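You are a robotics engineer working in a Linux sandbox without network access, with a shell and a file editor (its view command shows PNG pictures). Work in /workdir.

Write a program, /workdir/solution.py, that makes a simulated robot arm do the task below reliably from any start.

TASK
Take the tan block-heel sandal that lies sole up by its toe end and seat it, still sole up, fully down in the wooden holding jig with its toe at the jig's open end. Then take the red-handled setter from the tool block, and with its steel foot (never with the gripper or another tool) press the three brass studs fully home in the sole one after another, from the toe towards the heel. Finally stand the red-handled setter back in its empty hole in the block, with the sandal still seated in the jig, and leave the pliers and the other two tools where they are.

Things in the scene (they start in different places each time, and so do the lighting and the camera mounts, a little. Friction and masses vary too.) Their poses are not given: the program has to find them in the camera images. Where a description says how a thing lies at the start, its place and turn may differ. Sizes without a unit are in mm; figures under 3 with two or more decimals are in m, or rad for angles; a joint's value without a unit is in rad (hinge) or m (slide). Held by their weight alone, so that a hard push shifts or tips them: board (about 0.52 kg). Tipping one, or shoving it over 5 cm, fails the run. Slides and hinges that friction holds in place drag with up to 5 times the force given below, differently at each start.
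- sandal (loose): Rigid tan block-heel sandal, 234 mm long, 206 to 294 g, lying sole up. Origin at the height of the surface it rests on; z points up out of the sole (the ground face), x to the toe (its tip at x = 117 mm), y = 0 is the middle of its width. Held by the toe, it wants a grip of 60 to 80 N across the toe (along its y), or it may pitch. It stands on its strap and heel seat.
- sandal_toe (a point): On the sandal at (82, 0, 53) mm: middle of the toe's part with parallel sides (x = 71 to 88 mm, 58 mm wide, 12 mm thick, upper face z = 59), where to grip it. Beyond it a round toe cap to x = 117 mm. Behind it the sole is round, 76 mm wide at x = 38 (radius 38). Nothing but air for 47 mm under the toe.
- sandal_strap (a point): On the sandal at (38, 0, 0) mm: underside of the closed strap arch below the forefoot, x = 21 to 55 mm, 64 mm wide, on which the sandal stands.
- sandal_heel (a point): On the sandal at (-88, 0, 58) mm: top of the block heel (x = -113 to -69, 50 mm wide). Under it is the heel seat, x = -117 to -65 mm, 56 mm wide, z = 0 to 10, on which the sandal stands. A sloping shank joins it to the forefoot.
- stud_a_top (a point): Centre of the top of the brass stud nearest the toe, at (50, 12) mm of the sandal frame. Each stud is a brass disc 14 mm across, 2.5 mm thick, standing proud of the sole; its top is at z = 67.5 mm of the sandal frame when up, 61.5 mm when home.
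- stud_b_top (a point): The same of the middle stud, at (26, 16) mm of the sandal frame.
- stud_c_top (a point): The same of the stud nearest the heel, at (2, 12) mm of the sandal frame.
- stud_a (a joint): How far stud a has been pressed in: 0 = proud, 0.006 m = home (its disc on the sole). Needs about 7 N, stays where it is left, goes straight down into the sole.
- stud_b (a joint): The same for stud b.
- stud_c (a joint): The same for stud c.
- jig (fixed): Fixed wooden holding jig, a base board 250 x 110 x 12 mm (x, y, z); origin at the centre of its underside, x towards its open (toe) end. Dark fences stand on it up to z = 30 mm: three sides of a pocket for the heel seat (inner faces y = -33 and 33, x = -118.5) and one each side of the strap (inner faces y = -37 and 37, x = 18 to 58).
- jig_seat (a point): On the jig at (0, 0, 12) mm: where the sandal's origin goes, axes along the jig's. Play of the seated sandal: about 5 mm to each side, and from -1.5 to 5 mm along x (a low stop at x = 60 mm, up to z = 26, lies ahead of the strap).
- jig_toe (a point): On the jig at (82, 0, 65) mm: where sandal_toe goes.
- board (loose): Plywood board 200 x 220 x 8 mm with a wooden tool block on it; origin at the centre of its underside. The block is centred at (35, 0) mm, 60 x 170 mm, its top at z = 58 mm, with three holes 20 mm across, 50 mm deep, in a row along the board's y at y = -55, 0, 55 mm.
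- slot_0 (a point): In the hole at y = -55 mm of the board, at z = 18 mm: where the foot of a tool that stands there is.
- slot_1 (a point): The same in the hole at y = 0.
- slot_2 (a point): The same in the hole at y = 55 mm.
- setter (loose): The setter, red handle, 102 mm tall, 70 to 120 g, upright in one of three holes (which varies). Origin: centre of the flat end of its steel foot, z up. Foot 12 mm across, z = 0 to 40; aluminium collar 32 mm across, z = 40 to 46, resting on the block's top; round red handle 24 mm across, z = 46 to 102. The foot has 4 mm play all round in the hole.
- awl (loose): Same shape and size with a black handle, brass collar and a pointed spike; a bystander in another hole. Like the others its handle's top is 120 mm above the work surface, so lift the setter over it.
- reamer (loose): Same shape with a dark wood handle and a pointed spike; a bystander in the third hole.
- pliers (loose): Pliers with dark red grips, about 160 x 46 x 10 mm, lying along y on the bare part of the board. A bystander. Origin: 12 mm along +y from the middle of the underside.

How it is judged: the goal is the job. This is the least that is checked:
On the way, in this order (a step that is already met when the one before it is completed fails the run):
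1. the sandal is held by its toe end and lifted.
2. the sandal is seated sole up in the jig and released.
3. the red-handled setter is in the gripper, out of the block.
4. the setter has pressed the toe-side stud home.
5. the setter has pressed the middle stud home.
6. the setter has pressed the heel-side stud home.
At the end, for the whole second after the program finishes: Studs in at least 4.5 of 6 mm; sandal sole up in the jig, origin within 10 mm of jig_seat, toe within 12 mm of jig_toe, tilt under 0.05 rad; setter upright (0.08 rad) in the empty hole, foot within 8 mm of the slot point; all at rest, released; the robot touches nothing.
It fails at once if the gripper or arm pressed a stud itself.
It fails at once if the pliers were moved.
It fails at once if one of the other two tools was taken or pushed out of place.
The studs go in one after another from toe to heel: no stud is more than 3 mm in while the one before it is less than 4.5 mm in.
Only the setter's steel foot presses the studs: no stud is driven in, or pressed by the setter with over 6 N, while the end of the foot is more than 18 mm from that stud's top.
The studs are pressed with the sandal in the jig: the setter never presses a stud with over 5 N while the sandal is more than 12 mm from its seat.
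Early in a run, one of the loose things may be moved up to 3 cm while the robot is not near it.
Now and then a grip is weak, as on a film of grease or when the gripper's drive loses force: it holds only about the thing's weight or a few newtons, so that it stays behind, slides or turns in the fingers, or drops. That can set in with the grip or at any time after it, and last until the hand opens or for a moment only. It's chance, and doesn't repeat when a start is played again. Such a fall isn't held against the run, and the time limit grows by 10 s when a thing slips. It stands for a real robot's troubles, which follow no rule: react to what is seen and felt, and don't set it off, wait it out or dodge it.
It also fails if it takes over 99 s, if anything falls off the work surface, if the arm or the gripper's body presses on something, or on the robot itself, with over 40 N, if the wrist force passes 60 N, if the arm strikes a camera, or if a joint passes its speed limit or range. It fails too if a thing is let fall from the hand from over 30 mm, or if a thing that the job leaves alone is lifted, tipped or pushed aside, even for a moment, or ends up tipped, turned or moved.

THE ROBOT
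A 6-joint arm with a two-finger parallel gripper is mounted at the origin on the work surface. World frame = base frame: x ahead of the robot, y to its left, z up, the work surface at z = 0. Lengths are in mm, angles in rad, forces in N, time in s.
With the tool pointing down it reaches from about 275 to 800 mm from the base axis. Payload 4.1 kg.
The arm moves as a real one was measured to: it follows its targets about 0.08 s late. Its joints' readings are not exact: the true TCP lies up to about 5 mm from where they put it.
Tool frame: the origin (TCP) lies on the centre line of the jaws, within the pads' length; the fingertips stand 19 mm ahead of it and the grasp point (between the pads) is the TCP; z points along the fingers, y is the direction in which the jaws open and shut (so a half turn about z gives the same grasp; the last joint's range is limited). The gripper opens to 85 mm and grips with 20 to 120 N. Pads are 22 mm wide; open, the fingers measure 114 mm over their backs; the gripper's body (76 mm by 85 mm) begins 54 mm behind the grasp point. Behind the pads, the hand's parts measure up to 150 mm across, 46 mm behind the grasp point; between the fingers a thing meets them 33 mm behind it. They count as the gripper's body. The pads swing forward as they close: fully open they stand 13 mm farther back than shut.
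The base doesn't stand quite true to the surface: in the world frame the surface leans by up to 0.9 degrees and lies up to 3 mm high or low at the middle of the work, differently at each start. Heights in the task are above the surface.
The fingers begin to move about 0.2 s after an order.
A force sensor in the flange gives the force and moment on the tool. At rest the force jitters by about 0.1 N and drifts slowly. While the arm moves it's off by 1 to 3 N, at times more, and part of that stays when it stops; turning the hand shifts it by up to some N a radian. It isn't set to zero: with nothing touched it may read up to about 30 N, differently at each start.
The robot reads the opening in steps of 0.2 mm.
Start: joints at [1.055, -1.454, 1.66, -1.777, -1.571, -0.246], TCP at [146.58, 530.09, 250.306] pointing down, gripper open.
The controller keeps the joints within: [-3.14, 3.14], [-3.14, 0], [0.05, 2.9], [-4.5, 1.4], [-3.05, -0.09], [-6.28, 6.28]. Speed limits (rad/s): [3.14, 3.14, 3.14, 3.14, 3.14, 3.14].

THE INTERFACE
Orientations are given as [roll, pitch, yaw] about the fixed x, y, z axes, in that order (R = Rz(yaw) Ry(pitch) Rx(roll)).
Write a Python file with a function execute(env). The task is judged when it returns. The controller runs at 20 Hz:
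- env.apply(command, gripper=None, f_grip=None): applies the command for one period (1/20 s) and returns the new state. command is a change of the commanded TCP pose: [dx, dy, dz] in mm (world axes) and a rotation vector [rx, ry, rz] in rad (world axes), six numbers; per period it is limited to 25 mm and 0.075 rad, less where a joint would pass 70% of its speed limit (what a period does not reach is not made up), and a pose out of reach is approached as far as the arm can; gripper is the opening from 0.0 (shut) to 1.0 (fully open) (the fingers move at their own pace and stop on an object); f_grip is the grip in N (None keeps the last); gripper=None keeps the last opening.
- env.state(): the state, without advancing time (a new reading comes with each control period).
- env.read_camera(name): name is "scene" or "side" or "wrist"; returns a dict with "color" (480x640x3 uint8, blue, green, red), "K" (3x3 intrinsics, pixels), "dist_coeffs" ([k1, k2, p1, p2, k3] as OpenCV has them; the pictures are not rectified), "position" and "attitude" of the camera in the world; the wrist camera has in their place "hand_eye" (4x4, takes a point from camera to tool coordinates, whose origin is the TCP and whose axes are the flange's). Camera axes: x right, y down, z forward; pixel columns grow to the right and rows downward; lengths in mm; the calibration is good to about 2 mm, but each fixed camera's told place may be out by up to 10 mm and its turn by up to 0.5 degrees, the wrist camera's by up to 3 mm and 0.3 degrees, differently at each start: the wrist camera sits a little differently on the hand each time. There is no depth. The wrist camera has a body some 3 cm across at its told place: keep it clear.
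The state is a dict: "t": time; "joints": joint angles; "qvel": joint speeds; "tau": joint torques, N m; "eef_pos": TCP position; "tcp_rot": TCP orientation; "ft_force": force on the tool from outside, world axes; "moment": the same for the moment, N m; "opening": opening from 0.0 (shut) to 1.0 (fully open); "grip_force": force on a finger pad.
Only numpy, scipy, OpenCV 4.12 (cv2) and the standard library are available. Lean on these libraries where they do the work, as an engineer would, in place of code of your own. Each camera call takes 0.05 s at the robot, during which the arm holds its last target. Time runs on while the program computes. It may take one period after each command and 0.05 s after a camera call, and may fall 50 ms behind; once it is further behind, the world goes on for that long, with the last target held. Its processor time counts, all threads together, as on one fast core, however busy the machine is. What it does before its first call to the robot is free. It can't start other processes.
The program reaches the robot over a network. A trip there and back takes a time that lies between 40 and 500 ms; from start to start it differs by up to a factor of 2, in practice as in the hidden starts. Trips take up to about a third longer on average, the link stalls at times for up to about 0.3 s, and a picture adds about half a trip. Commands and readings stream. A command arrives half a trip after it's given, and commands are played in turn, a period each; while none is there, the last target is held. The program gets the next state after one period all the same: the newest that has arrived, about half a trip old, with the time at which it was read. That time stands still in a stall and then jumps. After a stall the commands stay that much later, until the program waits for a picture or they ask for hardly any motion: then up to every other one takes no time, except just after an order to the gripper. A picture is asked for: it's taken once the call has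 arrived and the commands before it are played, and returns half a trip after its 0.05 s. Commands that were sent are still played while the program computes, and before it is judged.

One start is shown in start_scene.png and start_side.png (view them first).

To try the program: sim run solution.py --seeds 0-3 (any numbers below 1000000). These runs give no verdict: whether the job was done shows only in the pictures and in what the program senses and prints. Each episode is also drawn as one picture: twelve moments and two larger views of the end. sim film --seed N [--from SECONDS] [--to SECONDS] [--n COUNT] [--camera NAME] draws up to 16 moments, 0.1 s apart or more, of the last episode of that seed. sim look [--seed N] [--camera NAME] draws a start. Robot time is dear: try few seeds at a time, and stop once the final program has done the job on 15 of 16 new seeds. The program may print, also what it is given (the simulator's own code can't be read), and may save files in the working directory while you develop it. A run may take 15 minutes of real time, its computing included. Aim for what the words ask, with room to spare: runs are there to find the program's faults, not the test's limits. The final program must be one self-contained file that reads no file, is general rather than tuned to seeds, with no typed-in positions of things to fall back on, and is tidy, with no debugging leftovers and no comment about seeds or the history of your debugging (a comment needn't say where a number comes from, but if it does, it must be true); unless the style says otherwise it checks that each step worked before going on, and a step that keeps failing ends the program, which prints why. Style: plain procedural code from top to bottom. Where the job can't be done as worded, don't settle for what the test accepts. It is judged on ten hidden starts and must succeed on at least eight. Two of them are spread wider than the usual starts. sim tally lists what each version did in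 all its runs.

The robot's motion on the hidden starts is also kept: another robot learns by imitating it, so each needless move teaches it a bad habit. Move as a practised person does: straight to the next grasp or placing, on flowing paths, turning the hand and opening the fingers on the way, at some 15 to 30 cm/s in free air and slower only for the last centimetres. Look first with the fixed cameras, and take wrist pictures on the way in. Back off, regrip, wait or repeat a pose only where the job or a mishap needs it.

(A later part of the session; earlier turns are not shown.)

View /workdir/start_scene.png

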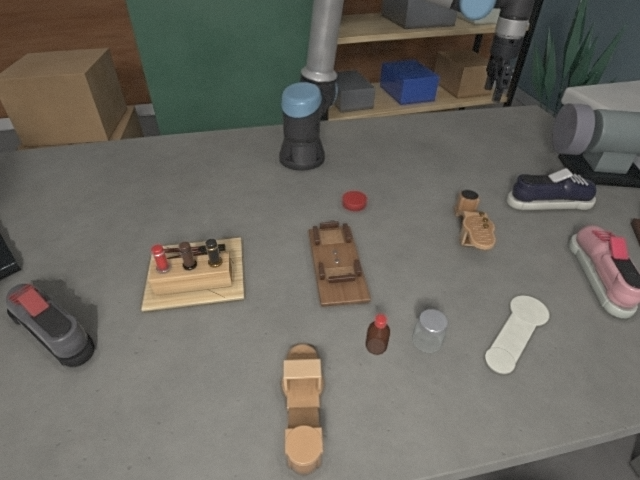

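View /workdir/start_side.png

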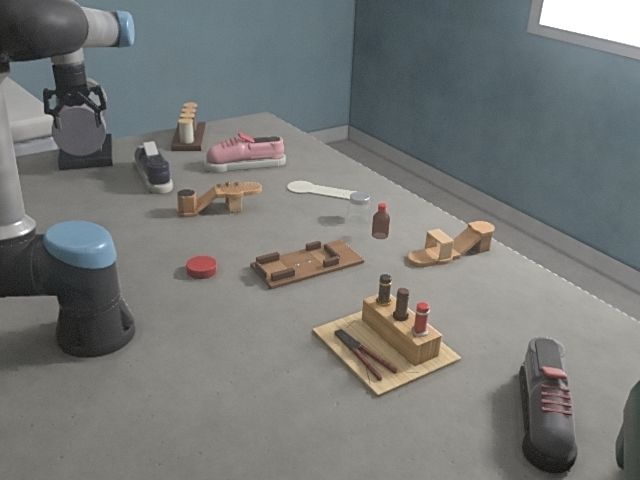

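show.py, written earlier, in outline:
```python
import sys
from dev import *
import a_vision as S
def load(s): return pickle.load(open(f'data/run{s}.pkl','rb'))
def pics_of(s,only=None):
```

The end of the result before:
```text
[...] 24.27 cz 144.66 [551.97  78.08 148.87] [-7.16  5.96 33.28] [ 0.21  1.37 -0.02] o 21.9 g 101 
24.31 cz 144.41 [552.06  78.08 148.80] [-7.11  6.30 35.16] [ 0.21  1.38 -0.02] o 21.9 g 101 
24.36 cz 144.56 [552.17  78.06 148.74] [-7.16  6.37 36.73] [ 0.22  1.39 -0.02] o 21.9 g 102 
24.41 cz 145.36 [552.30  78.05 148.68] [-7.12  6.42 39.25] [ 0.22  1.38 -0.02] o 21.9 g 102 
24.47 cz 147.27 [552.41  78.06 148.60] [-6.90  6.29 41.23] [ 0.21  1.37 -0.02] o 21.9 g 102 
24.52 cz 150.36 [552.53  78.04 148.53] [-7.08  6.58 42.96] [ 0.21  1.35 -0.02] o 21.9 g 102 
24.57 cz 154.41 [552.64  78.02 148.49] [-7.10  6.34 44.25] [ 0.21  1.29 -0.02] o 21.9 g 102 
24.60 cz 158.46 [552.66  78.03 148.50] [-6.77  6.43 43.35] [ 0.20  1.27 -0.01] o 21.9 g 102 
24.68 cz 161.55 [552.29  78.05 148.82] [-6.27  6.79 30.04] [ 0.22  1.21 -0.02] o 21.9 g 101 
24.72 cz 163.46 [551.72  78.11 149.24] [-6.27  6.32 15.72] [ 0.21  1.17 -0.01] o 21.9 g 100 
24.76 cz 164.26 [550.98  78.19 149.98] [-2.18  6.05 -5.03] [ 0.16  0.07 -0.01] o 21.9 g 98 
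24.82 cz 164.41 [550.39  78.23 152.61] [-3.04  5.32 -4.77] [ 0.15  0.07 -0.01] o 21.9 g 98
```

```bash
cd /workdir; cat > t7.py <<'E'
from show import *
pics,log,fits=load(4)
ims=[]
for i in (2,6,9,7):
    v=S.make_view(pics[i][1],np.eye(4)); f=cv2.GaussianBlur(v['image'],(0,0),1.5); b,g,r=cv2.split(f)
    h=(g-b)/(np.maximum(r-b,0)+3)
    ims+= [np.clip(v['image'],0,255).astype(np.uint8),cv2.applyColorMap(np.clip(h*255/.8,0,255).astype(np.uint8),cv2.COLORMAP_JET),cv2.applyColorMap(np.clip(S.redness(f)*600,0,255).astype(np.uint8),cv2.COLORMAP_JET)]
sheet(ims,3,'v.png')
cv2.imwrite('v2.png',np.hstack([cv2.resize(pics[i][1]['color'][240:470,240:390],None,fx=4,fy=4,interpolation=cv2.INTER_CUBIC) for i in (8,9,13)]))
E
python3 t7.py
```

View /workdir/v.png

View /workdir/v2.png

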